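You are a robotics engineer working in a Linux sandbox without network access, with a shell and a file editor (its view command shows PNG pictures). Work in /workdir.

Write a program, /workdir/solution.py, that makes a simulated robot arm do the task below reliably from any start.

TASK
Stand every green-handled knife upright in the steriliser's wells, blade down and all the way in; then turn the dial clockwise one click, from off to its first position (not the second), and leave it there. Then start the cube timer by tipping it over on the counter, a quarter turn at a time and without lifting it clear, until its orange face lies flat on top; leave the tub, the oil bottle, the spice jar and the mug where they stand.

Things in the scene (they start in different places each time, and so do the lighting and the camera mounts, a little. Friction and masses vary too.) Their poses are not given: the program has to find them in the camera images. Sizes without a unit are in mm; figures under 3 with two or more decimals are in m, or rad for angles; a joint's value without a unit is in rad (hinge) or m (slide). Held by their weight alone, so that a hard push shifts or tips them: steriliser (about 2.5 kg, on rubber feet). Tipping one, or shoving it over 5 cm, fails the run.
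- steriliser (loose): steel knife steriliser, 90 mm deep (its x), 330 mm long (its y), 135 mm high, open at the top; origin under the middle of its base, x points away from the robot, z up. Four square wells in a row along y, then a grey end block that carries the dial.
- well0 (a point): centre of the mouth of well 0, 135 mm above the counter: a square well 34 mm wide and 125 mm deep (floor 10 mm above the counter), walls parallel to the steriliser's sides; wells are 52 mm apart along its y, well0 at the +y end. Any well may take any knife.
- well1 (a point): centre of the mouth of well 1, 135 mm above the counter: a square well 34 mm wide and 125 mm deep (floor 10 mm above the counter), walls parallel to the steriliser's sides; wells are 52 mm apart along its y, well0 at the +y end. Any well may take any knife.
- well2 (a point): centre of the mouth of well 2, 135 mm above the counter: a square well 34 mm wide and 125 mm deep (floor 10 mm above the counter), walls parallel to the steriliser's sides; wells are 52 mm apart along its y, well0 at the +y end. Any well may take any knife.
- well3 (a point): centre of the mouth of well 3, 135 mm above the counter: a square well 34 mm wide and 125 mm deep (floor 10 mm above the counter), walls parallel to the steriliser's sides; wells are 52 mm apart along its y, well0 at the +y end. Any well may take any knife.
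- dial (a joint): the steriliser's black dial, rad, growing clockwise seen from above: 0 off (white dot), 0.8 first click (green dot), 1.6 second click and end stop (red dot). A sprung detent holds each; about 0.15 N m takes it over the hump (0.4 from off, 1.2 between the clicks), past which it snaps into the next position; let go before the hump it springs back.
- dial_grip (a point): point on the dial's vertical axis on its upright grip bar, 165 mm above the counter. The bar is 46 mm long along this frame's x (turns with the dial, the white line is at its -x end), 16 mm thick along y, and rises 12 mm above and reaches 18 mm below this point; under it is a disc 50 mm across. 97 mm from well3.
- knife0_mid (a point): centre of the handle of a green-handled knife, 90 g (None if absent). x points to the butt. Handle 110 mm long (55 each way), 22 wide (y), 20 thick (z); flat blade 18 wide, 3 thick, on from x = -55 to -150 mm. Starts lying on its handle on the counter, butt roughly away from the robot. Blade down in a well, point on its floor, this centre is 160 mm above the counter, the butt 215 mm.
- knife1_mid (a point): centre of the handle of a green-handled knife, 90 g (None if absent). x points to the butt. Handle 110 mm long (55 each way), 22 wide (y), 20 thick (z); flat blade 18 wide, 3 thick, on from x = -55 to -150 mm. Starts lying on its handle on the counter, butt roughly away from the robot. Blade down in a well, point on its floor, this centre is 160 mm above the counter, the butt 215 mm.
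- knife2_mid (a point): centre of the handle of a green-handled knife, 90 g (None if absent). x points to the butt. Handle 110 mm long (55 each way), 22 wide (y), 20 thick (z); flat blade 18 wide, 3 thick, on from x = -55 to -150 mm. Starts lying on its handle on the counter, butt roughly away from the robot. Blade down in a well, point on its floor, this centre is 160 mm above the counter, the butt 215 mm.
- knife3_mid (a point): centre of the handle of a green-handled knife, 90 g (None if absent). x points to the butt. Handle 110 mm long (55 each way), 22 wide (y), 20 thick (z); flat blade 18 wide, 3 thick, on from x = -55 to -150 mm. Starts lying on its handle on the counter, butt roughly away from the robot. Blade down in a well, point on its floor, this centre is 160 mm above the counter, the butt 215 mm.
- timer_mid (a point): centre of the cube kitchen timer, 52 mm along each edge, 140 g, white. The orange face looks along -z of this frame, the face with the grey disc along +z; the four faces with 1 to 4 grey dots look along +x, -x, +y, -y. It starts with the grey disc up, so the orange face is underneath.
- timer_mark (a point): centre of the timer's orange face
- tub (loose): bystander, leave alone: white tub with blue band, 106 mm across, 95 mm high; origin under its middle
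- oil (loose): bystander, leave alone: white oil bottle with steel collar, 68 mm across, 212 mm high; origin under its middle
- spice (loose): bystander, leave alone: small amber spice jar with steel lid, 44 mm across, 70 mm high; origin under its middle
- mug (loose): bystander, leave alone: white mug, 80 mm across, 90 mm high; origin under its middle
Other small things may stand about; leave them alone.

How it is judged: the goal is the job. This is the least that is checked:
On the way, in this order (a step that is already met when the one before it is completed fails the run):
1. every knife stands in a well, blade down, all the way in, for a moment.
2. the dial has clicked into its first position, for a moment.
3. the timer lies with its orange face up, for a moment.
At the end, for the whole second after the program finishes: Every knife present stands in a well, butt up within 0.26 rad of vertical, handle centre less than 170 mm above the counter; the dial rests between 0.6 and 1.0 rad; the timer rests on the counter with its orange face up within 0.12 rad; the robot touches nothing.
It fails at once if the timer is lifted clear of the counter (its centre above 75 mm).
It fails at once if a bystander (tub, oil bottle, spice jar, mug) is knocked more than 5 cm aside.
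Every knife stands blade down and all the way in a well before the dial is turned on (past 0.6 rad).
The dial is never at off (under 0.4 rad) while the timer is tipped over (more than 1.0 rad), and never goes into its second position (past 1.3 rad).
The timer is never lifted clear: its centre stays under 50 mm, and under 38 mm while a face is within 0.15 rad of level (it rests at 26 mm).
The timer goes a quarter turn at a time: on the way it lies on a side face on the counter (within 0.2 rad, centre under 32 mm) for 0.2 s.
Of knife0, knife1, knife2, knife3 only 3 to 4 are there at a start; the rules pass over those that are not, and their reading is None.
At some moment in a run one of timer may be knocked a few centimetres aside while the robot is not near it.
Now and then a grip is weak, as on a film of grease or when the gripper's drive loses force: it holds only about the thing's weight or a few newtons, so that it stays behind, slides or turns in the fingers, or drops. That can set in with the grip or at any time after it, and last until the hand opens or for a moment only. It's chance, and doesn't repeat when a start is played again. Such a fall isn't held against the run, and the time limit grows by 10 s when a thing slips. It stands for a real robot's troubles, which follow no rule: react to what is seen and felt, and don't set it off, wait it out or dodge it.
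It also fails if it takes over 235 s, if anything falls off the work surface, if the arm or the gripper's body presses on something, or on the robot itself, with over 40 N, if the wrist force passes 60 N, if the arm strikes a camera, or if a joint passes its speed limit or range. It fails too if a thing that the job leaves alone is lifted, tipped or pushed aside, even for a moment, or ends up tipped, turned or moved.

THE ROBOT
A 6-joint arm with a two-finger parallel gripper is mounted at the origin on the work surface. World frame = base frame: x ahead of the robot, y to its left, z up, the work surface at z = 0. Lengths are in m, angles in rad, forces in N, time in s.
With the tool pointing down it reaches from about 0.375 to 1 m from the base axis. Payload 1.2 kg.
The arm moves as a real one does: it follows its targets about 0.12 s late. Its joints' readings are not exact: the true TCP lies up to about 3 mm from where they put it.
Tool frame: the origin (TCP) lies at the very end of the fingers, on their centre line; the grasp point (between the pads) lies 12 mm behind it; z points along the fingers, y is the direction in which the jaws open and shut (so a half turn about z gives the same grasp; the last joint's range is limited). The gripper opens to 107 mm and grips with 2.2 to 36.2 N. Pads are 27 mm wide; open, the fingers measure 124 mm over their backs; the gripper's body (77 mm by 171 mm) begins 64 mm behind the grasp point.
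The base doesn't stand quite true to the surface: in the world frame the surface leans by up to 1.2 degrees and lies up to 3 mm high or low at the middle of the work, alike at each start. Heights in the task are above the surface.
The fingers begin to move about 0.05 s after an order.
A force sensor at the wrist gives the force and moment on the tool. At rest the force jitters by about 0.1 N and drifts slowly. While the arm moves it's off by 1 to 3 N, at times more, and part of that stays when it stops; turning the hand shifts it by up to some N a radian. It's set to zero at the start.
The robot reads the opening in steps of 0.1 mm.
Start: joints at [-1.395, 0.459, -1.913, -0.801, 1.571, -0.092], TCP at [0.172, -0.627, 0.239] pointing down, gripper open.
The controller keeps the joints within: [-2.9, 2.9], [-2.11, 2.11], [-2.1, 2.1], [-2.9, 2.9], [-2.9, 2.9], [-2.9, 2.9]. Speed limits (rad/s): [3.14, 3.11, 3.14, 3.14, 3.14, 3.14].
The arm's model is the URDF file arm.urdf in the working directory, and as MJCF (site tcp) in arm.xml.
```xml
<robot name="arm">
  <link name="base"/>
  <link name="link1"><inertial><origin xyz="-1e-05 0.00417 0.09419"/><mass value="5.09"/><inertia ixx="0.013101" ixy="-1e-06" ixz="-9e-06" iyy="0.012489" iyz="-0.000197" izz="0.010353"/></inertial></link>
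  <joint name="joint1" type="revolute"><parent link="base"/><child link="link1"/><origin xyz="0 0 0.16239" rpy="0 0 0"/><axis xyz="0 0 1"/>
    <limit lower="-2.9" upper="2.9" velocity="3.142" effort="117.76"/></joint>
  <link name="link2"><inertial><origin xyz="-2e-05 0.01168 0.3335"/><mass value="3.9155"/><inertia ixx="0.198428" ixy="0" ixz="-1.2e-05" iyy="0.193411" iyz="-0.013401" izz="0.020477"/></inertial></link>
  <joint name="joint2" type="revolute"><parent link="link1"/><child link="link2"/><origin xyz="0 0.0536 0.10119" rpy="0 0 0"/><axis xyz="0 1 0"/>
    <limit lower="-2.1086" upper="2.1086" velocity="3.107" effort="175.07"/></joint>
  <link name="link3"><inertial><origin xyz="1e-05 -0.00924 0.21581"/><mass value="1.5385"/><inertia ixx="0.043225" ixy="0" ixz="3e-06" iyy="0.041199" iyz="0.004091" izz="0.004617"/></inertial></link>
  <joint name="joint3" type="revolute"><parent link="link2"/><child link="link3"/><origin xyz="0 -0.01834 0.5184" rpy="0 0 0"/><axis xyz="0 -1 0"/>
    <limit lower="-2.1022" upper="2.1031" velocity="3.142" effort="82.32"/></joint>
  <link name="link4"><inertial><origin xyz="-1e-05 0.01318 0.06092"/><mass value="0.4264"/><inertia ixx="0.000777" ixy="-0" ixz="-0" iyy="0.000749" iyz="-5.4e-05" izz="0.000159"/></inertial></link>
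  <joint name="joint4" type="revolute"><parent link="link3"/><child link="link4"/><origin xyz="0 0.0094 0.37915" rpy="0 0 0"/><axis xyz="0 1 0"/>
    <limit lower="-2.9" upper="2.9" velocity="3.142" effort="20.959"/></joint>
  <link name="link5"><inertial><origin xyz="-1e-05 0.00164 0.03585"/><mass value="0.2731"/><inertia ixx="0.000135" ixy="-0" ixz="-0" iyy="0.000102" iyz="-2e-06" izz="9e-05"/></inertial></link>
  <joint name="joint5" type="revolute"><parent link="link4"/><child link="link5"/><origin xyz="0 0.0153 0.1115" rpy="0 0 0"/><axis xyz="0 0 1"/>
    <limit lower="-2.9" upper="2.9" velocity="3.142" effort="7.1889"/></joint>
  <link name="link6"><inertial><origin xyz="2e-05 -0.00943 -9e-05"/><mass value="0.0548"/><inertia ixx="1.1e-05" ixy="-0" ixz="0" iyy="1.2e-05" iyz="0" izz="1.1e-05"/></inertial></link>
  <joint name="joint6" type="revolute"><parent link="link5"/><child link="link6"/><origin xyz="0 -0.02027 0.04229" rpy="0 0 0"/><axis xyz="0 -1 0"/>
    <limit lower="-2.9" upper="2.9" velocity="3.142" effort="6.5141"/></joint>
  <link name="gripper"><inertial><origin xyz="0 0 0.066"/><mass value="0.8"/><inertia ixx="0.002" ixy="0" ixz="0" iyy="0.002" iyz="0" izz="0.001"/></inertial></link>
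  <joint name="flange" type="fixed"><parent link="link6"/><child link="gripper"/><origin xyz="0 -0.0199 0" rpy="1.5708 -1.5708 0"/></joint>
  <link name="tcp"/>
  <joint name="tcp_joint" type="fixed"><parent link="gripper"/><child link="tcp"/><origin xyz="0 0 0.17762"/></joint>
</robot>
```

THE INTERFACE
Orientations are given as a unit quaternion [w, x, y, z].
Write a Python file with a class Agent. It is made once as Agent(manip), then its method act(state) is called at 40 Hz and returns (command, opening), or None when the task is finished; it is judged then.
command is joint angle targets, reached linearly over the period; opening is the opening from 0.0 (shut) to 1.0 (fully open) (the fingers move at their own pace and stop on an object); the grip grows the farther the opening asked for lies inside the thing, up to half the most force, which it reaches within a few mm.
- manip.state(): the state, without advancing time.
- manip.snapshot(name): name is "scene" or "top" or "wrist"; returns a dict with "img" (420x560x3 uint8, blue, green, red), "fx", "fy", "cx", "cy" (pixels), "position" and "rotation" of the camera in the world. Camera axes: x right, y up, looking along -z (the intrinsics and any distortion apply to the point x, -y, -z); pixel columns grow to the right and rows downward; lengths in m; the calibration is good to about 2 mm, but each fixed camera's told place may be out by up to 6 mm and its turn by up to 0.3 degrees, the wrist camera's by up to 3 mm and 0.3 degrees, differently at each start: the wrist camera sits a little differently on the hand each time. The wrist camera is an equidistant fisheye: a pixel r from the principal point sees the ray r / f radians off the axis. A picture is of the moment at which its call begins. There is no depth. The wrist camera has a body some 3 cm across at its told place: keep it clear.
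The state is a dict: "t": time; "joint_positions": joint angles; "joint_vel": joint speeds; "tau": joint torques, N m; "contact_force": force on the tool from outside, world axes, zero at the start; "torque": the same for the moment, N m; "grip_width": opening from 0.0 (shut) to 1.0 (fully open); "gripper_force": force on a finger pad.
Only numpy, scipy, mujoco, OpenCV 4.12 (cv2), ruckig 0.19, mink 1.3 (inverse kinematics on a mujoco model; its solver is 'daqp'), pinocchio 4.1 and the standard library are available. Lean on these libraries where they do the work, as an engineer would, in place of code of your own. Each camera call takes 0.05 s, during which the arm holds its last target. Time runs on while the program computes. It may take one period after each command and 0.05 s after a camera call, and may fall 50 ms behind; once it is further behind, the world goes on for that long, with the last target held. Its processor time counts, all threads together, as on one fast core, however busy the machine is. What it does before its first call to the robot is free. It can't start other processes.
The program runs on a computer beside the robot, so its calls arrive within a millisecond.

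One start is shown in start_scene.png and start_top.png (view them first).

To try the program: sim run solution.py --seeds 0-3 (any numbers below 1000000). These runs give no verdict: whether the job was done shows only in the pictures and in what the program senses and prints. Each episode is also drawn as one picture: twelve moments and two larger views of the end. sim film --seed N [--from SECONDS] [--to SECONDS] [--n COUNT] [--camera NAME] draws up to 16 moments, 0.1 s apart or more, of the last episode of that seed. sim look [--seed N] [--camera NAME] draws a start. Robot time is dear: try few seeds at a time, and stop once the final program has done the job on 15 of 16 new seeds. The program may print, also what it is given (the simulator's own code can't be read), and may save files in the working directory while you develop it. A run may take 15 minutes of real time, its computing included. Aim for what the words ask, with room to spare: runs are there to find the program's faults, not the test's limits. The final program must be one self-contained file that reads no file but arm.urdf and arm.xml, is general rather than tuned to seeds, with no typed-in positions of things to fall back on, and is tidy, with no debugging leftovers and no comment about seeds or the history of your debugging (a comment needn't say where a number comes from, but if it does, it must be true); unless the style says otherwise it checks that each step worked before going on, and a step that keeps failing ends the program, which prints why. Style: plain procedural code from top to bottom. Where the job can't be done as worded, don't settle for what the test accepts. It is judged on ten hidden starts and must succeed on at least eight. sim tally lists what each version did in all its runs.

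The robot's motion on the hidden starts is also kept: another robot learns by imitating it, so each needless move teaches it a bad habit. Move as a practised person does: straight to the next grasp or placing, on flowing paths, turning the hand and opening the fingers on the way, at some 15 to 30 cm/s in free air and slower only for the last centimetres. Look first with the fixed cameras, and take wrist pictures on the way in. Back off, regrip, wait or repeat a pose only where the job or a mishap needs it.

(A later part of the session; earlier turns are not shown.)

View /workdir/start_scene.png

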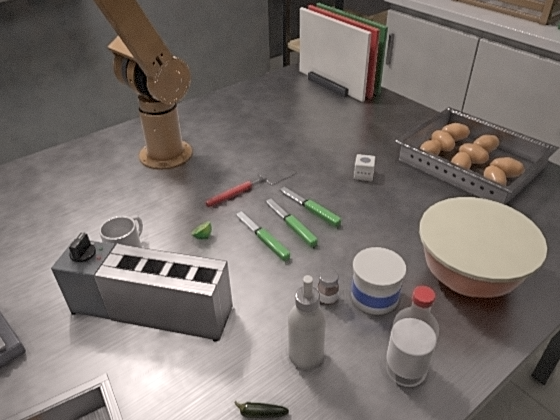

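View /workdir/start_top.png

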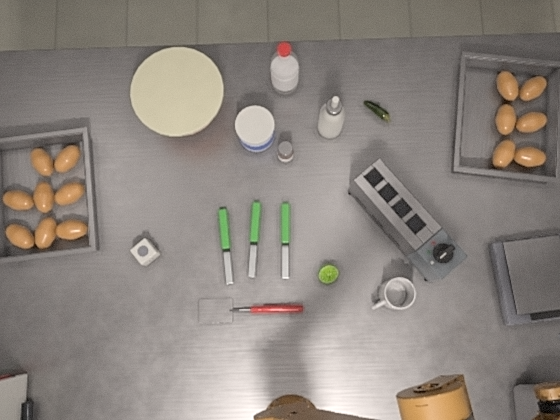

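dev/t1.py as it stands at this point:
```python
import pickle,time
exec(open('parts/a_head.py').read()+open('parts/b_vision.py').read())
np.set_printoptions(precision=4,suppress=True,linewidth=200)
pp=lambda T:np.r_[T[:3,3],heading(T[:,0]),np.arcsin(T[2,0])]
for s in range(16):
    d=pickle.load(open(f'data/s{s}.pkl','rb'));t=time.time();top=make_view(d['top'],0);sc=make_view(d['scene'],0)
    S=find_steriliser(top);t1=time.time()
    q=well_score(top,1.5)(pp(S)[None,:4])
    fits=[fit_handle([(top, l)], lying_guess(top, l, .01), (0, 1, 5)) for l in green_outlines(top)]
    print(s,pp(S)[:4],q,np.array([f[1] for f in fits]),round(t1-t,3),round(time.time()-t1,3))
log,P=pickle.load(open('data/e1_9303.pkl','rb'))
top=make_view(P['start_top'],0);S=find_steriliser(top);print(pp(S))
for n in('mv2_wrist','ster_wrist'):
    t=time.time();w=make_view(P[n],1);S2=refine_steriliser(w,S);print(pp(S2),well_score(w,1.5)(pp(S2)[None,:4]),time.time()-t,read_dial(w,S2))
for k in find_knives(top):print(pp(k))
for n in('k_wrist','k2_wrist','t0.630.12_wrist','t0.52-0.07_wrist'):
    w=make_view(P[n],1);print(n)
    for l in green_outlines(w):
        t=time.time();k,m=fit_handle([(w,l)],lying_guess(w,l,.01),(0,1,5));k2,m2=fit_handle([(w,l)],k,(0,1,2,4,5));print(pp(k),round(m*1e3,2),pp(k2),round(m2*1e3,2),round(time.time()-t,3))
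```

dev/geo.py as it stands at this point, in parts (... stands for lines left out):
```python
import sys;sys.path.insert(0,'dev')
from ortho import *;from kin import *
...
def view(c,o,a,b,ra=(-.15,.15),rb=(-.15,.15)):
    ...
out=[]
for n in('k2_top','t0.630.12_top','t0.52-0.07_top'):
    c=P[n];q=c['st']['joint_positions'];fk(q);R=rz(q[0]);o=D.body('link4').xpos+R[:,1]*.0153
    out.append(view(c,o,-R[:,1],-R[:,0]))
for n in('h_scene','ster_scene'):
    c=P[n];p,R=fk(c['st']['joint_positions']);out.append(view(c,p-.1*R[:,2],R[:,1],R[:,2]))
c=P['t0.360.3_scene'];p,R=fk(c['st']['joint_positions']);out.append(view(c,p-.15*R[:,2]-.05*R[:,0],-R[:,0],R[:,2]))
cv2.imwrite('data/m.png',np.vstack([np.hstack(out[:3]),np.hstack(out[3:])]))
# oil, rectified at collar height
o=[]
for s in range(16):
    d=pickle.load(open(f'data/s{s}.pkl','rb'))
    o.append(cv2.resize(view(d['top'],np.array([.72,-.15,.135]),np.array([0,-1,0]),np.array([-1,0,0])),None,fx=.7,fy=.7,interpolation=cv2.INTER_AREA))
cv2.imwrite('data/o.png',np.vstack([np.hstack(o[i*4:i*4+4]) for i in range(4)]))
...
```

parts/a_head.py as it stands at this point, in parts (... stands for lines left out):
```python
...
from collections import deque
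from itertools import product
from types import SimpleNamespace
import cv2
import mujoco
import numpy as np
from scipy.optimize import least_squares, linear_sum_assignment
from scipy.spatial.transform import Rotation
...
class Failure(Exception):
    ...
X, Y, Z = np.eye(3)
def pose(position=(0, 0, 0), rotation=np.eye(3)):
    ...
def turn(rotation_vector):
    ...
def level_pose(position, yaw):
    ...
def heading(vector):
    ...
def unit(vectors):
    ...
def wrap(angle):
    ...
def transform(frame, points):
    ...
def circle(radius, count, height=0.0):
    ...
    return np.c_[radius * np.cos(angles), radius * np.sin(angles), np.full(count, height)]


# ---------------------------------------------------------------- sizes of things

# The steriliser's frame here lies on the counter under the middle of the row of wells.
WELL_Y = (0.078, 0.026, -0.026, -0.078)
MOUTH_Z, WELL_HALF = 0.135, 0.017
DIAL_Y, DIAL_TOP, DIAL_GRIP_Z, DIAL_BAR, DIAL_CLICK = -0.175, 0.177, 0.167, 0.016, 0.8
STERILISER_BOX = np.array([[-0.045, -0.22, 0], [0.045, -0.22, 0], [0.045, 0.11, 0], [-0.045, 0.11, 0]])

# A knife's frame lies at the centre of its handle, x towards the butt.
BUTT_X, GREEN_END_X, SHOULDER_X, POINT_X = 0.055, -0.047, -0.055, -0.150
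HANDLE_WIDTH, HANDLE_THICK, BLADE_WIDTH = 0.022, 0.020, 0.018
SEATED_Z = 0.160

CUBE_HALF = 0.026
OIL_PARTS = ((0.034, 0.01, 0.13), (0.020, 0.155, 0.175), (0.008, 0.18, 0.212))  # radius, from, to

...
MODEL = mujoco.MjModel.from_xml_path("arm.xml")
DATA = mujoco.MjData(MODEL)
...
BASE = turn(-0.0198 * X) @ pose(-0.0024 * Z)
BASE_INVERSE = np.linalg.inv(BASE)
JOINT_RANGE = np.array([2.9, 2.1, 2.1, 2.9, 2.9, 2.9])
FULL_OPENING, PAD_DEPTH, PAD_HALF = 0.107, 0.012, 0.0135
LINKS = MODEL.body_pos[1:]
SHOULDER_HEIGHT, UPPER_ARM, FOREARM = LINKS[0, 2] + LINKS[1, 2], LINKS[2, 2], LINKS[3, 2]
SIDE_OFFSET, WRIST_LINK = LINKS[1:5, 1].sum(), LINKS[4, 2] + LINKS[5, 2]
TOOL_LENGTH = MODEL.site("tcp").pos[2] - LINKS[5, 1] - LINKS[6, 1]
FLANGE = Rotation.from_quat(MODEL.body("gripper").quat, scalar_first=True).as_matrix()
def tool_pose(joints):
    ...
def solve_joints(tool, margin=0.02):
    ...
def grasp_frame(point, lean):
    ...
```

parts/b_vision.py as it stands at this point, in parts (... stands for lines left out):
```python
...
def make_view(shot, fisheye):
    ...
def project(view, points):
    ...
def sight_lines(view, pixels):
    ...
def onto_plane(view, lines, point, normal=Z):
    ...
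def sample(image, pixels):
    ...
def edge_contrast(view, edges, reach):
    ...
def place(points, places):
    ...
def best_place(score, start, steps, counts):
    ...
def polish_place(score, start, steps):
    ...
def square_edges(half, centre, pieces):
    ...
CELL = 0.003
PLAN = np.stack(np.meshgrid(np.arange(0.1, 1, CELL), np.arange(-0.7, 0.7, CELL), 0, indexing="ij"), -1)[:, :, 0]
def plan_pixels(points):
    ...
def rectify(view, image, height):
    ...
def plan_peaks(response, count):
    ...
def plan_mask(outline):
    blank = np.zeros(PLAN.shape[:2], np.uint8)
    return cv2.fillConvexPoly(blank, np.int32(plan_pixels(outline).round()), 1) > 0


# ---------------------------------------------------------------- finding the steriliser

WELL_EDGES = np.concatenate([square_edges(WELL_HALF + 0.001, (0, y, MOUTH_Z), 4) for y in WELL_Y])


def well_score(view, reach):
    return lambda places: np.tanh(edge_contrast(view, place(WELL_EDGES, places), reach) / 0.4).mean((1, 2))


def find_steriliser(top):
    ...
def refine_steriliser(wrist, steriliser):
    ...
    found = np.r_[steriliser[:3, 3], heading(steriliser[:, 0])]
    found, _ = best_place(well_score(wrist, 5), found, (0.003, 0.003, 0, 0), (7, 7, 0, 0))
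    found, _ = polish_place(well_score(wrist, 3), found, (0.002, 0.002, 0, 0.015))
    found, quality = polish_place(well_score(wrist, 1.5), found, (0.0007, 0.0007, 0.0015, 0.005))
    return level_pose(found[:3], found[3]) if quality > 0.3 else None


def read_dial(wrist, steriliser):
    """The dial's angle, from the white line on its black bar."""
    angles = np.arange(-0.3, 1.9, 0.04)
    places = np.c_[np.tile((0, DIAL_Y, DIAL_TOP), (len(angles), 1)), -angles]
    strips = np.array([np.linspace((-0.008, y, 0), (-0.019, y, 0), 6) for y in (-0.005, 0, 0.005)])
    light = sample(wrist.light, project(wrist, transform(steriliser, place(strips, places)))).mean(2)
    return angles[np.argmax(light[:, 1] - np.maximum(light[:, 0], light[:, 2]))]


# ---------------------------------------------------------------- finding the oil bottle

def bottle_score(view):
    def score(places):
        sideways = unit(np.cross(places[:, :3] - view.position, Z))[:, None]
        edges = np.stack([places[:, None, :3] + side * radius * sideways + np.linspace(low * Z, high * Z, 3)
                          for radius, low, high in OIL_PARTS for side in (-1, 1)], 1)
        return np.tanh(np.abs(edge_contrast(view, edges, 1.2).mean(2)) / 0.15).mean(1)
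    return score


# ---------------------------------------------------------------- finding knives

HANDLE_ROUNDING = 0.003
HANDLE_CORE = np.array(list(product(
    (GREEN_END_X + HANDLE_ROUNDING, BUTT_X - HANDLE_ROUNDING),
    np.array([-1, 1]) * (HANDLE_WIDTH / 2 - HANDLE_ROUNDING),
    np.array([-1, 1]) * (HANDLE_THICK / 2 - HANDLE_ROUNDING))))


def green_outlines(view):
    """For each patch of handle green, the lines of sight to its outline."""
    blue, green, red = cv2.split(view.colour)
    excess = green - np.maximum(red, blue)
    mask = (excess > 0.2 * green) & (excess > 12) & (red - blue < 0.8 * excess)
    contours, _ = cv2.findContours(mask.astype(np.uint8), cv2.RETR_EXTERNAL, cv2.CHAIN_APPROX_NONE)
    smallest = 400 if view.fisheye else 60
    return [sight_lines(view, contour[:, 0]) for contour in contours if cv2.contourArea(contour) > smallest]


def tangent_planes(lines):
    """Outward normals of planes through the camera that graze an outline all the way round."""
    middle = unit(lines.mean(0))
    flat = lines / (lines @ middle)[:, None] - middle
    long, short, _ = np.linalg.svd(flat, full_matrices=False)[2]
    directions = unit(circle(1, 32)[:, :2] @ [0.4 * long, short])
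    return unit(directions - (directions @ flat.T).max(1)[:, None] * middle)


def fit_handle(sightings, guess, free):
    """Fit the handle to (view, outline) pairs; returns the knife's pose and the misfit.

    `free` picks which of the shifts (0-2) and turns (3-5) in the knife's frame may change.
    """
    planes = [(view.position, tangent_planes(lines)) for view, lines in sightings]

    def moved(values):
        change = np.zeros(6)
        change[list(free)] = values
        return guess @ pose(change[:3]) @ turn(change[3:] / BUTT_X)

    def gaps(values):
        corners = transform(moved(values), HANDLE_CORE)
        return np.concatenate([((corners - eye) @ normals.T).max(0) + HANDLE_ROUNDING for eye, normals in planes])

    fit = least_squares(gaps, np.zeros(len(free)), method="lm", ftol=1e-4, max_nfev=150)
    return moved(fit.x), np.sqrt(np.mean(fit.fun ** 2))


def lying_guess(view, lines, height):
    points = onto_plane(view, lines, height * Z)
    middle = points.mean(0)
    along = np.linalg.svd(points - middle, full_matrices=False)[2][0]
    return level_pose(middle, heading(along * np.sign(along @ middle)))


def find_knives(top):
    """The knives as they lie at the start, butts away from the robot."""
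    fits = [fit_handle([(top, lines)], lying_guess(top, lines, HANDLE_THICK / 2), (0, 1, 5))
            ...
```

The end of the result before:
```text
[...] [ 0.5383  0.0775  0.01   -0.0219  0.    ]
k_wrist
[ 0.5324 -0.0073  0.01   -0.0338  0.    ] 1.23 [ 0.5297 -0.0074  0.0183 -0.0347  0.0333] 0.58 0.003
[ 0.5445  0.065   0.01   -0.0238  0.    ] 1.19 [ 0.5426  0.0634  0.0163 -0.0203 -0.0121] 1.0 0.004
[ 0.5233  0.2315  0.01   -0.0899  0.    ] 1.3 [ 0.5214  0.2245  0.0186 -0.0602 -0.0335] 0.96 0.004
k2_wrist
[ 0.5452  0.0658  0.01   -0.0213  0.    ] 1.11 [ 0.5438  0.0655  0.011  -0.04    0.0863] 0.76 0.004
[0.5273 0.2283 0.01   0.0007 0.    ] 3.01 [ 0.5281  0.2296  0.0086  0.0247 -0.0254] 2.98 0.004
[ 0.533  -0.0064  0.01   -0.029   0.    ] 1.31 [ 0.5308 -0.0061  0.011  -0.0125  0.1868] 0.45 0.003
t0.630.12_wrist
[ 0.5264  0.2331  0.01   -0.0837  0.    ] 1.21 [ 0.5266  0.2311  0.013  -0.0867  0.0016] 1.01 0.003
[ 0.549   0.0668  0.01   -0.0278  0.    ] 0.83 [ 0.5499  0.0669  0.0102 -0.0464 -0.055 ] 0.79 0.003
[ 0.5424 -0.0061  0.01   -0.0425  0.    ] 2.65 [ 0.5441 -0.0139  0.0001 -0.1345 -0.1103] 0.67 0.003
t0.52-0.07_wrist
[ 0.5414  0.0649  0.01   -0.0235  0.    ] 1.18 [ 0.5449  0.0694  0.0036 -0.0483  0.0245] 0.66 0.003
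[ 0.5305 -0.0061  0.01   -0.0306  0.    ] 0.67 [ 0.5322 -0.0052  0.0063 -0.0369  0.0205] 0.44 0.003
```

```bash
cd /workdir; cat > dev/lib.py <<'E'
import pickle,time,glob,sys
exec(open('parts/a_head.py').read()+open('parts/b_vision.py').read())
np.set_printoptions(precision=4,suppress=True,linewidth=200)
pp=lambda T:np.r_[T[:3,3],heading(T[:,0]),np.arcsin(T[2,0])]
def overlay(shot,view,pts,k=4,m=25,size=None,gain=1):
    px=project(view,pts).reshape(-1,2);lo=np.maximum(px.min(0)-m,0).astype(int);hi=(px.max(0)+m).astype(int)
    im=cv2.convertScaleAbs(cv2.resize(shot['img'][lo[1]:hi[1],lo[0]:hi[0]],None,fx=k,fy=k,interpolation=cv2.INTER_CUBIC),alpha=gain)
    for p in px: cv2.circle(im,tuple(np.int32(((p-lo+.5)*k-.5).round())),1,(0,0,255),-1)
    if size:
        f=min(size[0]/im.shape[1],size[1]/im.shape[0]);im=cv2.resize(im,None,fx=f,fy=f,interpolation=cv2.INTER_AREA)[:size[1],:size[0]]
        o=np.zeros((size[1],size[0],3),'u1');o[:im.shape[0],:im.shape[1]]=im;im=o
    return im
def mont(ims,n,f='data/m.png'):
    ims=list(ims)+[ims[0]*0]*(-len(ims)%n)
    cv2.imwrite(f,np.vstack([np.hstack(ims[i:i+n]) for i in range(0,len(ims),n)]))
def boxpts(x0,x1,y,z):
    c=np.array(list(product((x0,x1),(-y,y),(-z,z))));return np.concatenate([np.linspace(a,b,12) for a in c for b in c if (a!=b).sum()==1])
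E
cat > dev/t2.py <<'E'
exec(open('dev/lib.py').read())
log,P=pickle.load(open('data/e1_9303.pkl','rb'))
top=make_view(P['start_top'],0);S=find_steriliser(top);o=[]
for n in('mv2_wrist','ster_wrist'):
    w=make_view(P[n],1);S2=refine_steriliser(w,S)
    pts=np.r_[WELL_EDGES.reshape(-1,3),boxpts(-.023,.023,.008,.015)+(0,DIAL_Y,.162)]
    o.append(overlay(P[n],w,transform(S2,pts),size=(1600,500)))
a=[]
for n,i in(('k2_wrist',2),('k2_wrist',0),('t0.630.12_wrist',1),('t0.52-0.07_wrist',1)):
    w=make_view(P[n],1);l=green_outlines(w)[i];k,m=fit_handle([(w,l)],lying_guess(w,l,.01),(0,1,5))
    a.append(overlay(P[n],w,np.r_[transform(k,boxpts(-.055,.055,.011,.01)),w.position+l[::3]],size=(400,900)))
cv2.imwrite('data/m.png',np.vstack(o+[np.hstack(a)]))
E
python dev/t2.py
```

View /workdir/data/m.png

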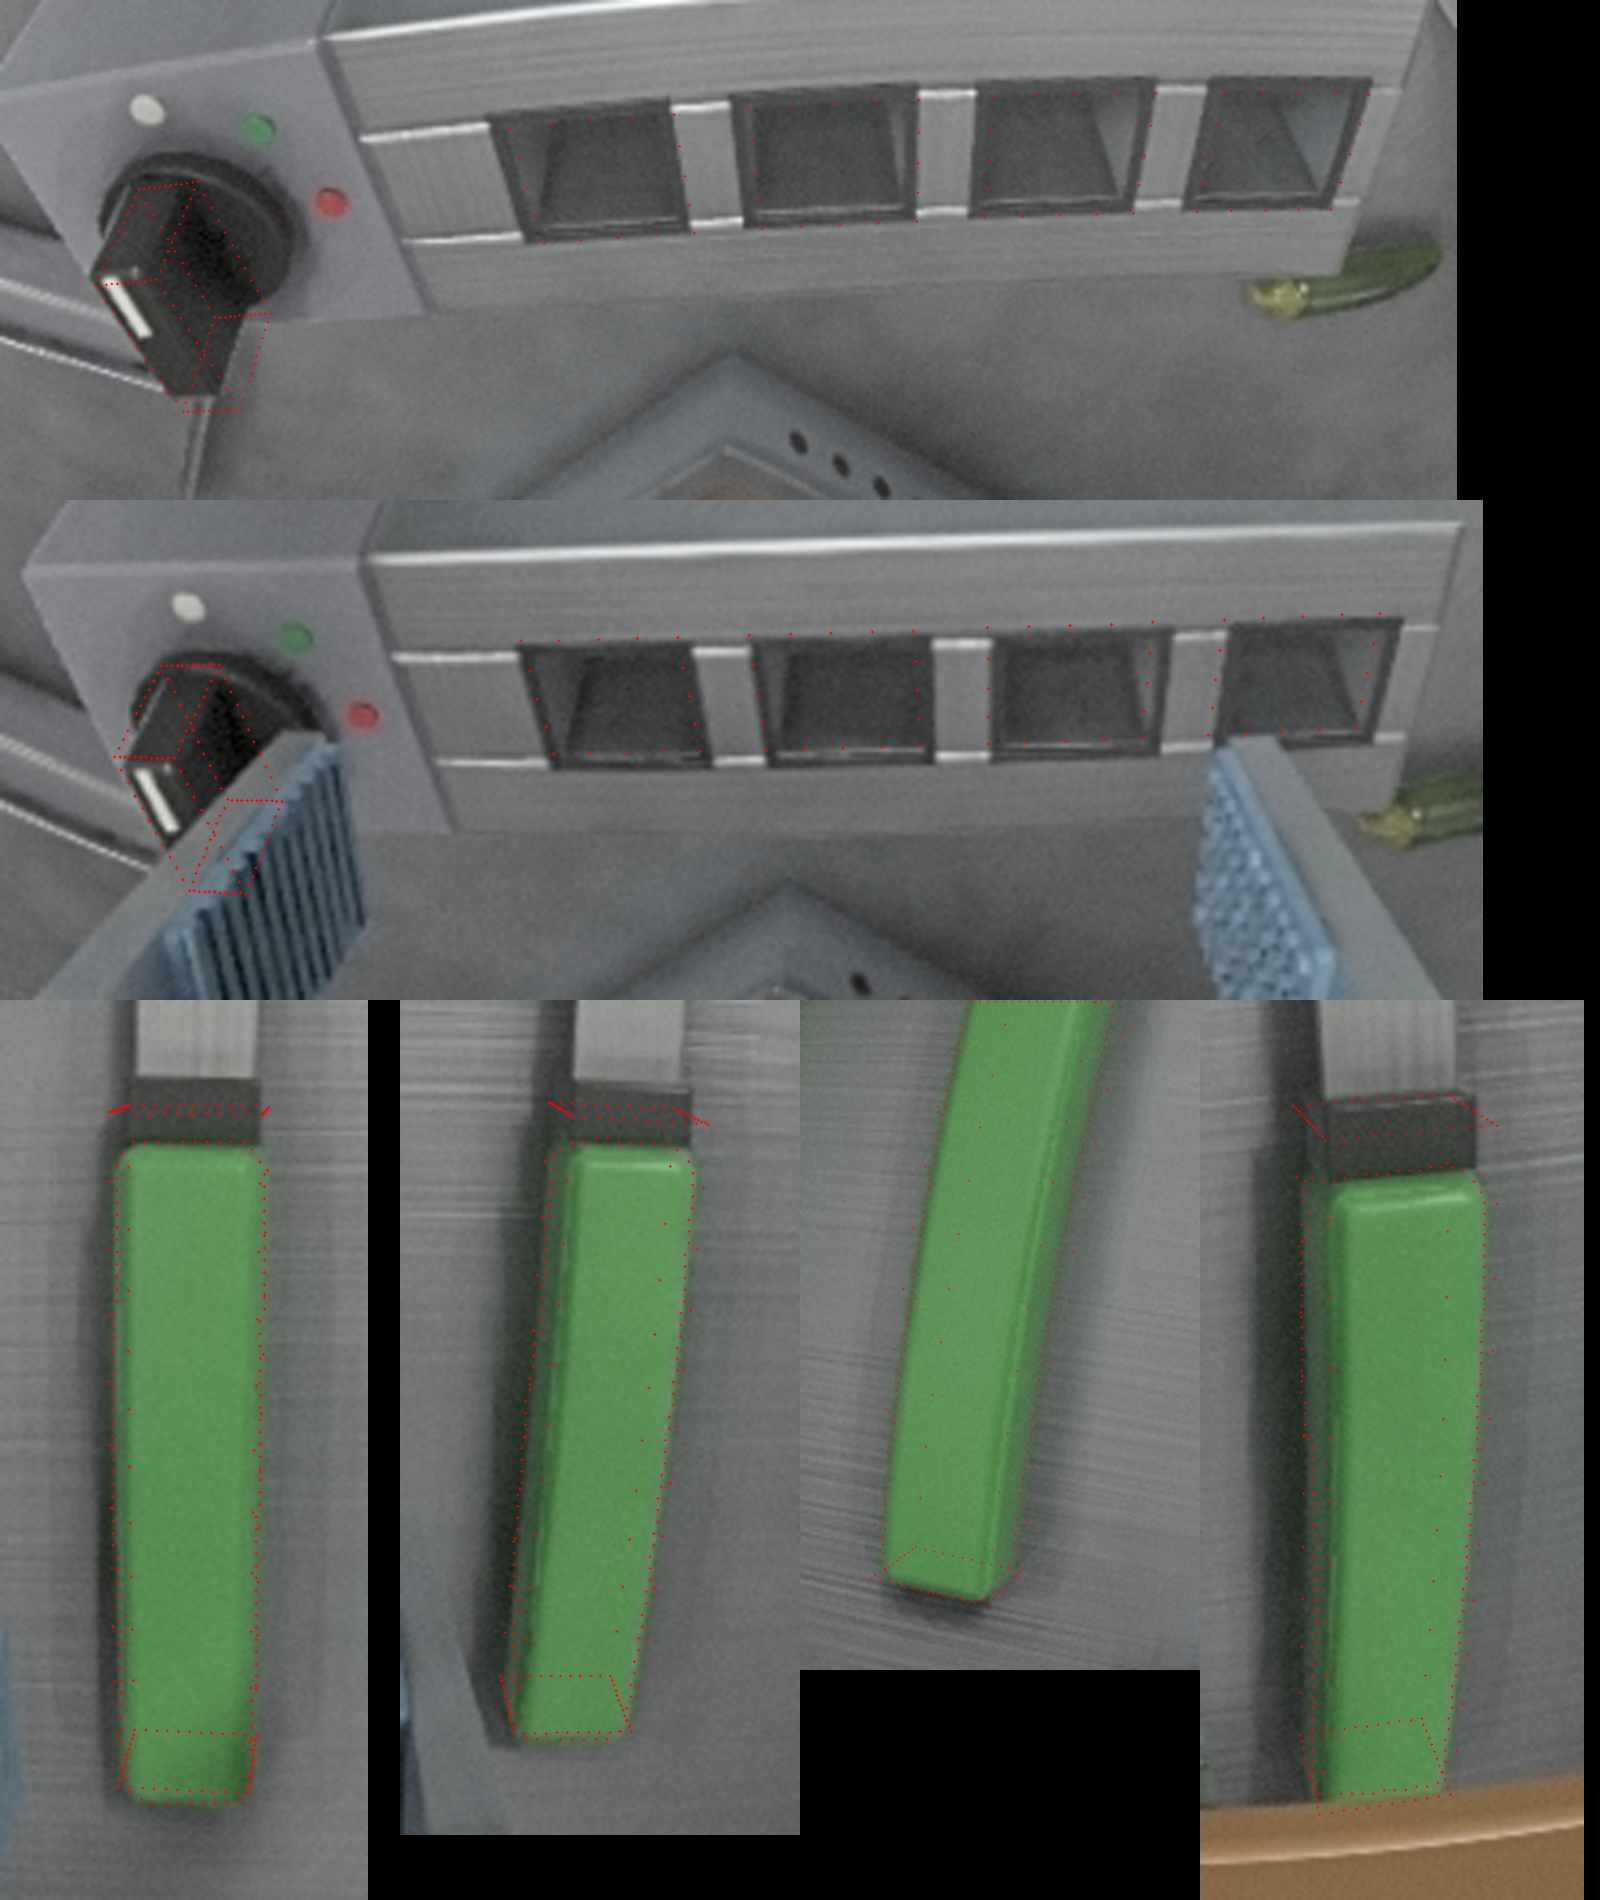

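```bash
cd /workdir; cat > dev/t3.py <<'E'
exec(open('dev/lib.py').read())
log,P=pickle.load(open('data/e1_9303.pkl','rb'))
top=make_view(P['start_top'],0);S=find_steriliser(top)
for h in(.019,.0195,.02,.0205,.021):
  WELL_EDGES = np.concatenate([square_edges(h, (0, y, MOUTH_Z), 4) for y in WELL_Y])
  for n in('mv2_wrist','ster_wrist'):
    w=make_view(P[n],1);S2=refine_steriliser(w,S);print(h,pp(S2),well_score(w,1.5)(pp(S2)[None,:4]),read_dial(w,S2))
for r in(.002,.003,.004):
 for e in(-.051,-.053,-.055):
  HANDLE_ROUNDING=r;HANDLE_CORE=np.array(list(product((e+r,.055-r),(-.011+r,.011-r),(-.01+r,.01-r))))
  o=[]
  for n,i in(('k2_wrist',2),('k2_wrist',0),('k_wrist',0),('k_wrist',1)):
    w=make_view(P[n],1);l=green_outlines(w)[i];k,m=fit_handle([(w,l)],lying_guess(w,l,.01),(0,1,5));k2,m2=fit_handle([(w,l)],k,(0,1,2,4,5));o+=[m*1e3,m2*1e3,k2[2,3],pp(k2)[4]]
  print(r,e,np.array(o).round(3))
E
python dev/t3.py
```

```text
0.019 [ 0.5728 -0.2517  0.0026 -0.9063  0.    ] [0.6635] 0.05999999999999983
0.019 [ 0.5729 -0.2513  0.0034 -0.9058  0.    ] [0.7275] 0.1399999999999998
0.0195 [ 0.5732 -0.252   0.002  -0.9081  0.    ] [0.7654] 0.01999999999999985
0.0195 [ 0.5738 -0.2524  0.0019 -0.9088  0.    ] [0.7872] 0.01999999999999985
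0.02 [ 0.5734 -0.2522  0.0018 -0.9088  0.    ] [0.8049] 0.01999999999999985
0.02 [ 0.5741 -0.2527  0.0015 -0.9043  0.    ] [0.8064] 0.01999999999999985
0.0205 [ 0.574  -0.2529  0.0009 -0.9081  0.    ] [0.7891] -0.06000000000000011
0.0205 [ 0.5746 -0.2534  0.0007 -0.9076  0.    ] [0.7939] -0.02000000000000013
0.021 [ 0.5746 -0.2534  0.     -0.9096  0.    ] [0.71] -0.14000000000000007
0.021 [ 0.575  -0.2538  0.     -0.9068  0.    ] [0.7407] -0.10000000000000009
0.002 -0.051 [ 0.59   0.385  0.003  0.166  0.982  0.721  0.003  0.07   0.653  0.595  0.008 -0.009  1.238  0.962  0.005 -0.037]
0.002 -0.053 [ 0.836  0.33   0.001  0.149  1.287  0.645  0.     0.063  0.953  0.571  0.005 -0.042  1.543  0.884  0.001 -0.038]
0.002 -0.055 [ 1.236  0.294 -0.002  0.131  1.678  0.578 -0.002  0.057  1.377  0.559  0.003 -0.084  1.931  0.812 -0.003 -0.043]
0.003 -0.051 [ 0.498  0.299  0.006  0.153  0.658  0.588  0.006  0.072  0.498  0.488  0.011 -0.001  0.897  0.83   0.008 -0.018]
0.003 -0.053 [ 0.479  0.24   0.004  0.132  0.855  0.515  0.003  0.064  0.609  0.464  0.008 -0.04   1.119  0.754  0.004 -0.023]
0.003 -0.055 [ 0.831  0.204  0.002  0.106  1.223  0.455  0.001  0.054  0.999  0.453  0.007 -0.084  1.482  0.686  0.    -0.032]
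0.004 -0.051 [ 0.701  0.232  0.009  0.133  0.574  0.464  0.008  0.072  0.608  0.382  0.014  0.004  0.707  0.7    0.011 -0.001]
0.004 -0.053 [ 0.323  0.168  0.007  0.105  0.482  0.398  0.006  0.06   0.364  0.359  0.012 -0.037  0.739  0.628  0.007 -0.01 ]
0.004 -0.055 [ 0.442  0.127  0.005  0.088  0.776  0.348  0.004  0.039  0.633  0.351  0.01  -0.084  1.044  0.566  0.004 -0.022]
```

```bash
cd /workdir; python - <<'E'
a=open('parts/a_head.py').read()
a=a.replace("BUTT_X, GREEN_END_X, SHOULDER_X, POINT_X = 0.055, -0.047, -0.055, -0.150","BUTT_X, SHOULDER_X, BOLSTER_X, POINT_X = 0.055, -0.055, -0.065, -0.150")
a=a.replace("MOUTH_Z, WELL_HALF = 0.135, 0.017","MOUTH_Z, WELL_RIM_HALF = 0.135, 0.020")
open('parts/a_head.py','w').write(a)
b=open('parts/b_vision.py').read()
b=b.replace("WELL_HALF + 0.001","WELL_RIM_HALF").replace("GREEN_END_X","SHOULDER_X").replace("HANDLE_ROUNDING = 0.003","HANDLE_ROUNDING = 0.005")
b=b.replace("""    return score


# ---------------------------------------------------------------- finding knives""","""    return score


def find_oil(top, scene):
    \"\"\"Where body, collar and spout show their outlines in both fixed cameras.\"\"\"
    cells = PLAN.reshape(-1, 3)
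    seen = np.all(np.abs(project(scene, cells + 0.1 * Z) - scene.centre) < scene.centre, axis=1)
    response = np.zeros(len(cells))
    for chunk in np.array_split(np.flatnonzero(seen)[::2], 20):
        response[chunk] = bottle_score(scene)(cells[chunk])
    matches = []
    for spot in plan_peaks(response.reshape(PLAN.shape[:2]), 12):
        start, in_scene = polish_place(bottle_score(scene), np.r_[spot, 0], (0.002, 0.002, 0, 0))
        found, in_top = best_place(bottle_score(top), start, (0.002, 0.002, 0, 0), (12, 12, 0, 0))
        matches.append((in_scene + in_top, found[:3]))
    return max(matches, key=lambda match: match[0])[1]


# ---------------------------------------------------------------- finding the timer

CUBE_TOP_EDGES = square_edges(CUBE_HALF - 0.0005, (0, 0, 2 * CUBE_HALF - 0.0005), 6)
CUBE_FOOT_EDGES = CUBE_TOP_EDGES * (1, 1, 0.02)
CUBE_EDGES = np.concatenate(
    [CUBE_TOP_EDGES, CUBE_FOOT_EDGES, np.linspace(CUBE_FOOT_EDGES[:, 0], CUBE_TOP_EDGES[:, 0], 7, axis=1)])
CUBE_SIDES = np.array([Y, -X, -Y, X])


def cube_score(view, reach):
    def score(places):
        normals = place(CUBE_SIDES, places * (0, 0, 0, 1))
        facing = np.einsum("nij,nj->ni", normals, view.position - places[:, :3]) > CUBE_HALF
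        visible = np.c_[np.ones_like(facing), facing, facing | np.roll(facing, 1, 1)]
        steps = np.tanh(edge_contrast(view, place(CUBE_EDGES, places), reach) / 0.15)
        return (np.abs(steps.mean(2)) * visible).sum(1) / visible.sum(1)
    return score


def disc_response(view):
    \"\"\"Plan of how much darker a disc is than the ring round it, at the height of the timer's top.\"\"\"
    light = rectify(view, view.light, 2 * CUBE_HALF)
    radii = np.hypot(*np.mgrid[-8:9, -8:9]) * CELL
    ring, disc = np.uint8(np.abs(radii - 0.0205) < CELL / 2), np.uint8(radii < 0.01)
    brightest, darkest = cv2.dilate(light, disc), cv2.erode(light, disc)
    return cv2.erode(light, ring) - brightest - 0.5 * (brightest - darkest)


def find_timer(top, scene, steriliser):
    \"\"\"The cube with a disc on top whose edges both fixed cameras see.\"\"\"
    response = np.maximum(disc_response(top), disc_response(scene))
    response[plan_mask(transform(steriliser, 1.5 * STERILISER_BOX))] = -1
    matches = []
    for spot in plan_peaks(response, 8):
        found, in_top = best_place(cube_score(top, 1.5), np.r_[spot, 0], (0, 0, 0, 0.1), (0, 0, 0, 8))
        found, in_top = polish_place(cube_score(top, 1), found, (0.002, 0.002, 0, 0.05))
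        _, in_scene = best_place(cube_score(scene, 1.2), found, (0.003, 0.003, 0, 0), (8, 8, 0, 0))
        matches.append((in_top + in_scene, found))
    quality, found = max(matches, key=lambda match: match[0])
    return level_pose(found[:3], found[3])


# ---------------------------------------------------------------- finding knives""")
open('parts/b_vision.py','w').write(b)
E
cat > dev/t4.py <<'E'
exec(open('dev/lib.py').read())
src=open('parts/b_vision.py').read().replace("    return max(matches,","    print('oil',np.sort([m[0] for m in matches])[::-1][:3],end=' ')\n    return max(matches,").replace("    quality, found = max(matches","    print('tim',np.array([m[0] for m in matches]).round(2),np.sort(response[response==cv2.dilate(response,np.ones((11,11)))])[::-1][:4].round(2),end=' ')\n    quality, found = max(matches")
exec(src)
o=[]
for s in range(16):
    d=pickle.load(open(f'data/s{s}.pkl','rb'));top=make_view(d['top'],0);sc=make_view(d['scene'],0)
    S=find_steriliser(top);t=time.time();oil=find_oil(top,sc);t1=time.time();T=find_timer(top,sc,S)
    print(s,oil[:2],pp(T)[[0,1,3]],round(t1-t,2),round(time.time()-t1,2))
    o.append(overlay(d['top'],top,np.concatenate([circle(r,16,z)+oil for r,_,z in OIL_PARTS]),m=15,size=(225,225)))
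    o.append(overlay(d['top'],top,transform(T,CUBE_EDGES),m=12,k=5,size=(225,225)))
    o.append(overlay(d['scene'],sc,transform(T,CUBE_EDGES),m=12,k=5,size=(225,225)))
mont(o,6)
E
python dev/t4.py
```

View /workdir/data/m.png

```text
oil [1.8708 1.5276 1.4967] tim [1.41 0.53 0.53 0.54 0.57 0.39 0.5  0.57] [0.39 0.   0.   0.  ] 0 [ 0.7831 -0.1154] [ 0.4837  0.3613 -0.115 ] 0.16 0.07
oil [1.7807 1.5303 1.4537] tim [1.56 0.39 0.53 0.53 0.47 0.56 0.56 0.54] [0.32 0.01 0.   0.  ] 1 [ 0.7725 -0.1211] [0.5121 0.3811 0.1925] 0.16 0.05
oil [1.7354 1.675  1.6702] tim [1.65 0.28 0.92 0.46 0.56 0.6  0.61 0.59] [ 0.29 -0.   -0.   -0.  ] 2 [0.6441 0.5243] [ 0.4556  0.3839 -0.365 ] 0.15 0.06
oil [1.742  1.6512 1.5876] tim [1.51 0.16 0.15 0.64 0.65 0.64 0.34 0.61] [ 0.32  0.01  0.   -0.  ] 3 [ 0.7791 -0.1247] [0.5106 0.3636 0.015 ] 0.15 0.05
oil [1.536  1.5197 1.4946] tim [1.85 0.67 0.62 0.56 0.62 0.62 0.62 0.68] [0.36 0.   0.   0.  ] 4 [ 0.5378 -0.2974] [ 0.4669  0.3653 -0.2725] 0.15 0.05
oil [1.8793 1.6332 1.623 ] tim [1.4  1.07 0.19 0.45 0.59 0.43 0.41 0.52] [0.37 0.09 0.   0.  ] 5 [ 0.808  -0.1404] [ 0.4871  0.3761 -0.6425] 0.16 0.05
oil [1.7951 1.7934 1.6031] tim [1.71 0.59 0.56 0.52 0.52 0.64 0.35 0.58] [ 0.31  0.    0.   -0.  ] 6 [ 0.4431 -0.3585] [ 0.4939  0.3644 -0.8225] 0.16 0.06
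oil [1.6402 1.5975 1.5883] tim [1.73 0.59 0.43 0.4  0.43 0.43 0.61 0.43] [ 0.38  0.   -0.   -0.  ] 7 [ 0.7768 -0.1491] [ 0.423   0.364  -0.5725] 0.17 0.05
oil [1.6158 1.5409 1.2551] tim [1.67 0.68 0.2  0.5  0.55 0.55 0.65 0.61] [ 0.37  0.01  0.01 -0.  ] 8 [ 0.4337 -0.348 ] [ 0.4207  0.3484 -0.6425] 0.16 0.05
oil [1.8846 1.7632 1.6161] tim [1.47 0.37 0.39 0.6  0.41 0.41 0.62 0.4 ] [0.32 0.11 0.   0.  ] 9 [ 0.7767 -0.1066] [0.5137 0.384  0.35  ] 0.15 0.05
oil [1.9499 1.4494 1.4419] tim [1.47 0.5  0.5  0.54 0.78 0.78 0.73 0.79] [0.28 0.03 0.03 0.  ] 10 [ 0.7623 -0.1347] [0.4682 0.3621 0.67  ] 0.15 0.05
oil [1.7473 1.6488 1.4596] tim [1.69 0.26 0.85 0.21 0.65 0.69 0.63 0.54] [0.43 0.1  0.03 0.01] 11 [ 0.4076 -0.3437] [0.4471 0.3685 0.3925] 0.17 0.05
oil [1.747  1.6443 1.4565] tim [1.59 0.36 0.15 0.78 0.61 0.57 0.76 0.72] [ 0.44  0.34  0.   -0.  ] 12 [ 0.771  -0.1057] [0.427  0.3877 0.8075] 0.16 0.05
oil [1.8582 1.6483 1.5303] tim [1.2  1.09 0.14 0.27 0.21 0.32 0.32 0.33] [0.23 0.1  0.   0.  ] 13 [ 0.8076 -0.1336] [0.4951 0.3742 0.2925] 0.15 0.05
oil [1.7736 1.5014 1.4878] tim [1.75 0.63 0.48 0.47 0.44 0.53 0.48 0.55] [ 0.33  0.   -0.   -0.  ] 14 [ 0.7792 -0.1355] [ 0.4507  0.3703 -0.185 ] 0.17 0.05
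oil [1.5994 1.5444 1.4929] tim [1.58 0.25 0.5  0.42 0.46 0.36 0.5  0.37] [0.39 0.25 0.02 0.  ] 15 [ 0.7758 -0.1372] [0.4946 0.3767 0.515 ] 0.15 0.06
```

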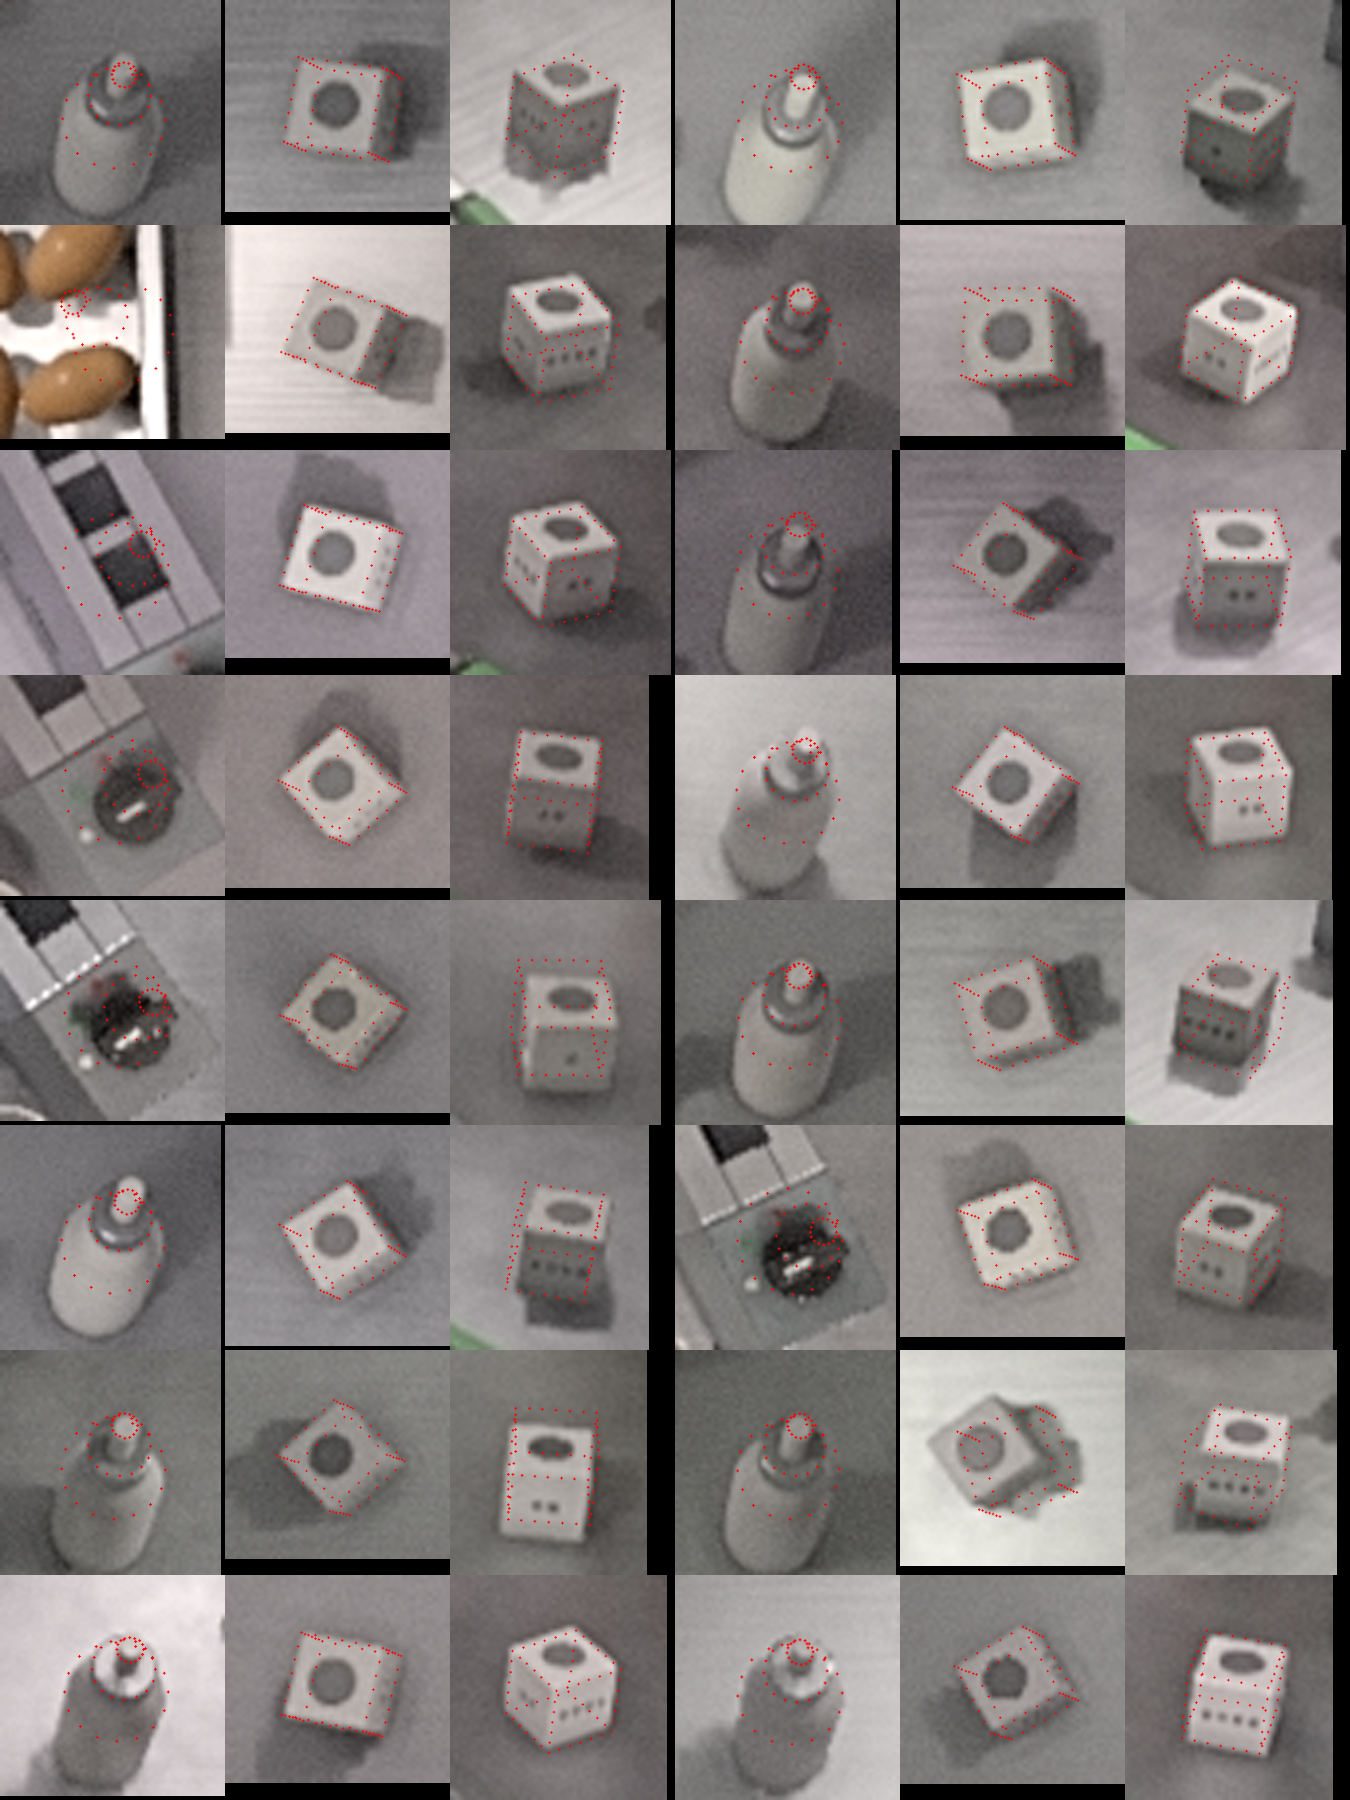

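```bash
cd /workdir; python - <<'E'
import re
b=open('parts/b_vision.py').read()
i=b.index("def bottle_score");j=b.index("# ---------------------------------------------------------------- finding the timer")
b=b[:i]+'''def bottle_score(view, places):
    """High where body, collar and spout show their outlines and the body is plain."""
    feet = places[:, None, :3]
    sideways = unit(np.cross(feet - view.position, Z))
    edges = np.stack([feet + side * radius * sideways + np.linspace(low * Z, high * Z, 4)
                      for radius, low, high in OIL_PARTS for side in (-1, 1)], 1)
    outline = np.abs(np.tanh(edge_contrast(view, edges, 1.2) / 0.15).mean(2)) @ [2, 2, 1, 1, 1, 1] / 8
    body = np.stack([feet + side * sideways + np.linspace(0.01 * Z, 0.1 * Z, 6) for side in (-0.015, 0.015)], 1)
    pattern = np.abs(np.diff(sample(view.light, project(view, body)))).mean((1, 2))
    return outline - 3 * pattern


def find_oil(top, scene):
    cells = PLAN.reshape(-1, 3)
    seen = np.all(np.abs(project(scene, cells + 0.1 * Z) - scene.centre) < scene.centre, axis=1)
    response = np.zeros(len(cells))
    for chunk in np.array_split(np.flatnonzero(seen)[::2], 40):
        response[chunk] = bottle_score(scene, cells[chunk])

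    def score(places):
        return (bottle_score(scene, places) + bottle_score(top, places)) / 2

    matches = [best_place(score, np.r_[spot, 0], (0.002, 0.002, 0, 0), (10, 10, 0, 0))
               for spot in plan_peaks(response.reshape(PLAN.shape[:2]), 8)]
    found, quality = max(matches, key=lambda match: match[1])
    if quality < 0.3:
        raise Failure("the oil bottle cannot be found, so the arm cannot keep clear of it")
    return found[:3]


'''+b[j:]
i=b.index("def disc_response");j=b.index("# ---------------------------------------------------------------- finding knives")
b=b[:i]+'''def disc_contrast(light):
    """On a plan of log brightness: how much darker an even disc is than the ring round it."""
    radii = np.hypot(*np.mgrid[-8:9, -8:9]) * CELL
    ring, disc = np.uint8(np.abs(radii - 0.0205) < CELL / 2), np.uint8(radii < 0.01)
    brightest, darkest = cv2.dilate(light, disc), cv2.erode(light, disc)
    return cv2.erode(light, ring) - brightest - 0.5 * (brightest - darkest)


def find_timer(view, steriliser):
    """The timer as it lies with its grey disc up, or None."""
    response = disc_contrast(rectify(view, view.light, 2 * CUBE_HALF))
    response[plan_mask(transform(steriliser, 1.5 * STERILISER_BOX))] = -1
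    spot = plan_peaks(cv2.GaussianBlur(np.maximum(response, 0), (0, 0), 1), 1)[0]
    found, _ = best_place(cube_score(view, 1), np.r_[spot, 0], (0.0015, 0.0015, 0, 0.04), (2, 2, 0, 20))
    return level_pose(found[:3], found[3]) if response.max() > 0.1 else None


'''+b[j:]
b=b.replace('''def read_dial(''','''def camera_shift(view, steriliser):
    """The correction to a fixed camera's told place that puts the wells where they are known to be."""
    known = np.r_[steriliser[:3, 3], heading(steriliser[:, 0])]
    found, _ = best_place(well_score(view, 2), known, (0.005, 0.005, 0, 0), (6, 6, 0, 0))
    found, _ = polish_place(well_score(view, 1.2), found, (0.002, 0.002, 0, 0))
    return known[:3] - found[:3]


def read_dial(''')
open('parts/b_vision.py','w').write(b)
E
cat > dev/t4.py <<'E'
exec(open('dev/lib.py').read())
exec(open('parts/b_vision.py').read().replace("    found, quality = max(matches","    print(np.array([m[1] for m in matches]).round(2),end=' ')\n    found, quality = max(matches").replace("    spot = plan_peaks(cv2","    print(response.max().round(2),end=' ')\n    spot = plan_peaks(cv2"))
out=[]
for s in range(16):
    d=pickle.load(open(f'data/s{s}.pkl','rb'));top=make_view(d['top'],0);sc=make_view(d['scene'],0)
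    S=find_steriliser(top);sh=camera_shift(sc,S);sc.position+=sh;t=time.time();oil=find_oil(top,sc);t1=time.time();T=find_timer(top,S);T2=find_timer(sc,S)
    print(s,sh[:2],oil[:2],pp(T)[[0,1,3]],None if T2 is None else pp(T2)[[0,1,3]],round(t1-t,2),round(time.time()-t1,2))
    out.append((S,oil,T,find_knives(top)))
pickle.dump(out,open('data/layouts.pkl','wb'));print([len(o[3]) for o in out])
E
python dev/t4.py
```

```text
[0.82 0.36 0.32 0.31 0.36 0.29 0.29 0.41] 0.39 0.16 0 [ 0.0036 -0.0014] [ 0.79  -0.115] [ 0.484   0.3605 -0.12  ] [ 0.484  0.362 -0.16 ] 0.23 0.03
[0.75 0.39 0.31 0.29 0.26 0.38 0.4  0.24] 0.32 0.23 1 [-0.0111  0.0103] [ 0.763 -0.118] [0.5125 0.3815 0.2   ] [0.511 0.38  0.24 ] 0.26 0.03
[0.42 0.33 0.35 0.33 0.38 0.31 0.6  0.29] 0.29 0.24 2 [ 0.007  -0.0017] [ 0.794 -0.125] [ 0.4555  0.3845 -0.36  ] [ 0.4525  0.386  -0.36  ] 0.21 0.03
[0.67 0.4  0.31 0.39 0.31 0.47 0.29 0.31] 0.32 0.13 3 [-0.0021 -0.0033] [ 0.78  -0.125] [0.511  0.3635 0.    ] [0.511 0.359 0.12 ] 0.23 0.03
[0.39 0.25 0.25 0.24 0.23 0.22 0.44 0.37] 0.36 0.22 4 [0.0023 0.0009] [ 0.776 -0.12 ] [ 0.4675  0.365  -0.28  ] [ 0.4645  0.368  -0.24  ] 0.21 0.03
[0.78 0.17 0.3  0.3  0.29 0.31 0.26 0.32] 0.37 0.24 5 [-0.002  0.003] [ 0.8   -0.138] [ 0.487   0.3755 -0.64  ] [ 0.4885  0.377  -0.68  ] 0.19 0.03
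[0.65 0.34 0.24 0.24 0.4  0.21 0.23 0.23] 0.31 0.21 6 [0.0026 0.0006] [ 0.805 -0.137] [0.4945 0.365  0.76  ] [0.4945 0.3665 0.64  ] 0.22 0.03
[0.54 0.34 0.25 0.41 0.25 0.25 0.24 0.22] 0.38 0.18 7 [ 0.0027 -0.0041] [ 0.782 -0.149] [ 0.4225  0.3635 -0.56  ] [ 0.421  0.368 -0.52 ] 0.19 0.03
[0.56 0.46 0.41 0.39 0.26 0.25 0.38 0.25] 0.37 0.15 8 [-0.0117 -0.0006] [ 0.784 -0.126] [ 0.421   0.3485 -0.64  ] [ 0.424   0.3395 -0.72  ] 0.21 0.03
[0.85 0.35 0.28 0.35 0.27 0.21 0.22 0.23] 0.32 0.16 9 [0.0077 0.0014] [ 0.777 -0.107] [0.514 0.38  0.36 ] [0.514 0.383 0.4  ] 0.19 0.03
[0.86 0.34 0.37 0.28 0.39 0.29 0.25 0.25] 0.28 0.15 10 [-0.0067 -0.0006] [ 0.768 -0.136] [0.4675 0.362  0.68  ] [0.4675 0.3635 0.72  ] 0.21 0.03
[0.54 0.27 0.38 0.25 0.35 0.25 0.39 0.24] 0.43 0.24 11 [-0.0056  0.0077] [ 0.79  -0.142] [0.4465 0.3695 0.28  ] [0.445  0.3665 0.36  ] 0.19 0.03
[0.7  0.33 0.28 0.42 0.4  0.27 0.26 0.36] 0.44 0.23 12 [-0.0091  0.0091] [ 0.764 -0.105] [ 0.1015 -0.703  -0.64  ] [0.43 0.38 0.76] 0.2 0.03
[0.75 0.36 0.28 0.25 0.38 0.24 0.24 0.38] 0.18 0.19 13 [0.0064 0.0056] [ 0.806 -0.134] [0.502  0.3905 0.6   ] [0.502 0.383 0.68 ] 0.21 0.03
[0.79 0.27 0.27 0.32 0.38 0.24 0.22 0.27] 0.33 0.2 14 [0.0036 0.0017] [ 0.78  -0.136] [ 0.451  0.371 -0.16 ] [ 0.451  0.371 -0.2  ] 0.3 0.03
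[0.72 0.29 0.42 0.24 0.25 0.22 0.24 0.23] 0.39 0.19 15 [-0.0017  0.0006] [ 0.776 -0.138] [0.4945 0.377  0.52  ] [0.499 0.374 0.56 ] 0.21 0.03
[4, 3, 4, 3, 3, 3, 3, 3, 4, 4, 3, 4, 4, 3, 3, 4]
```

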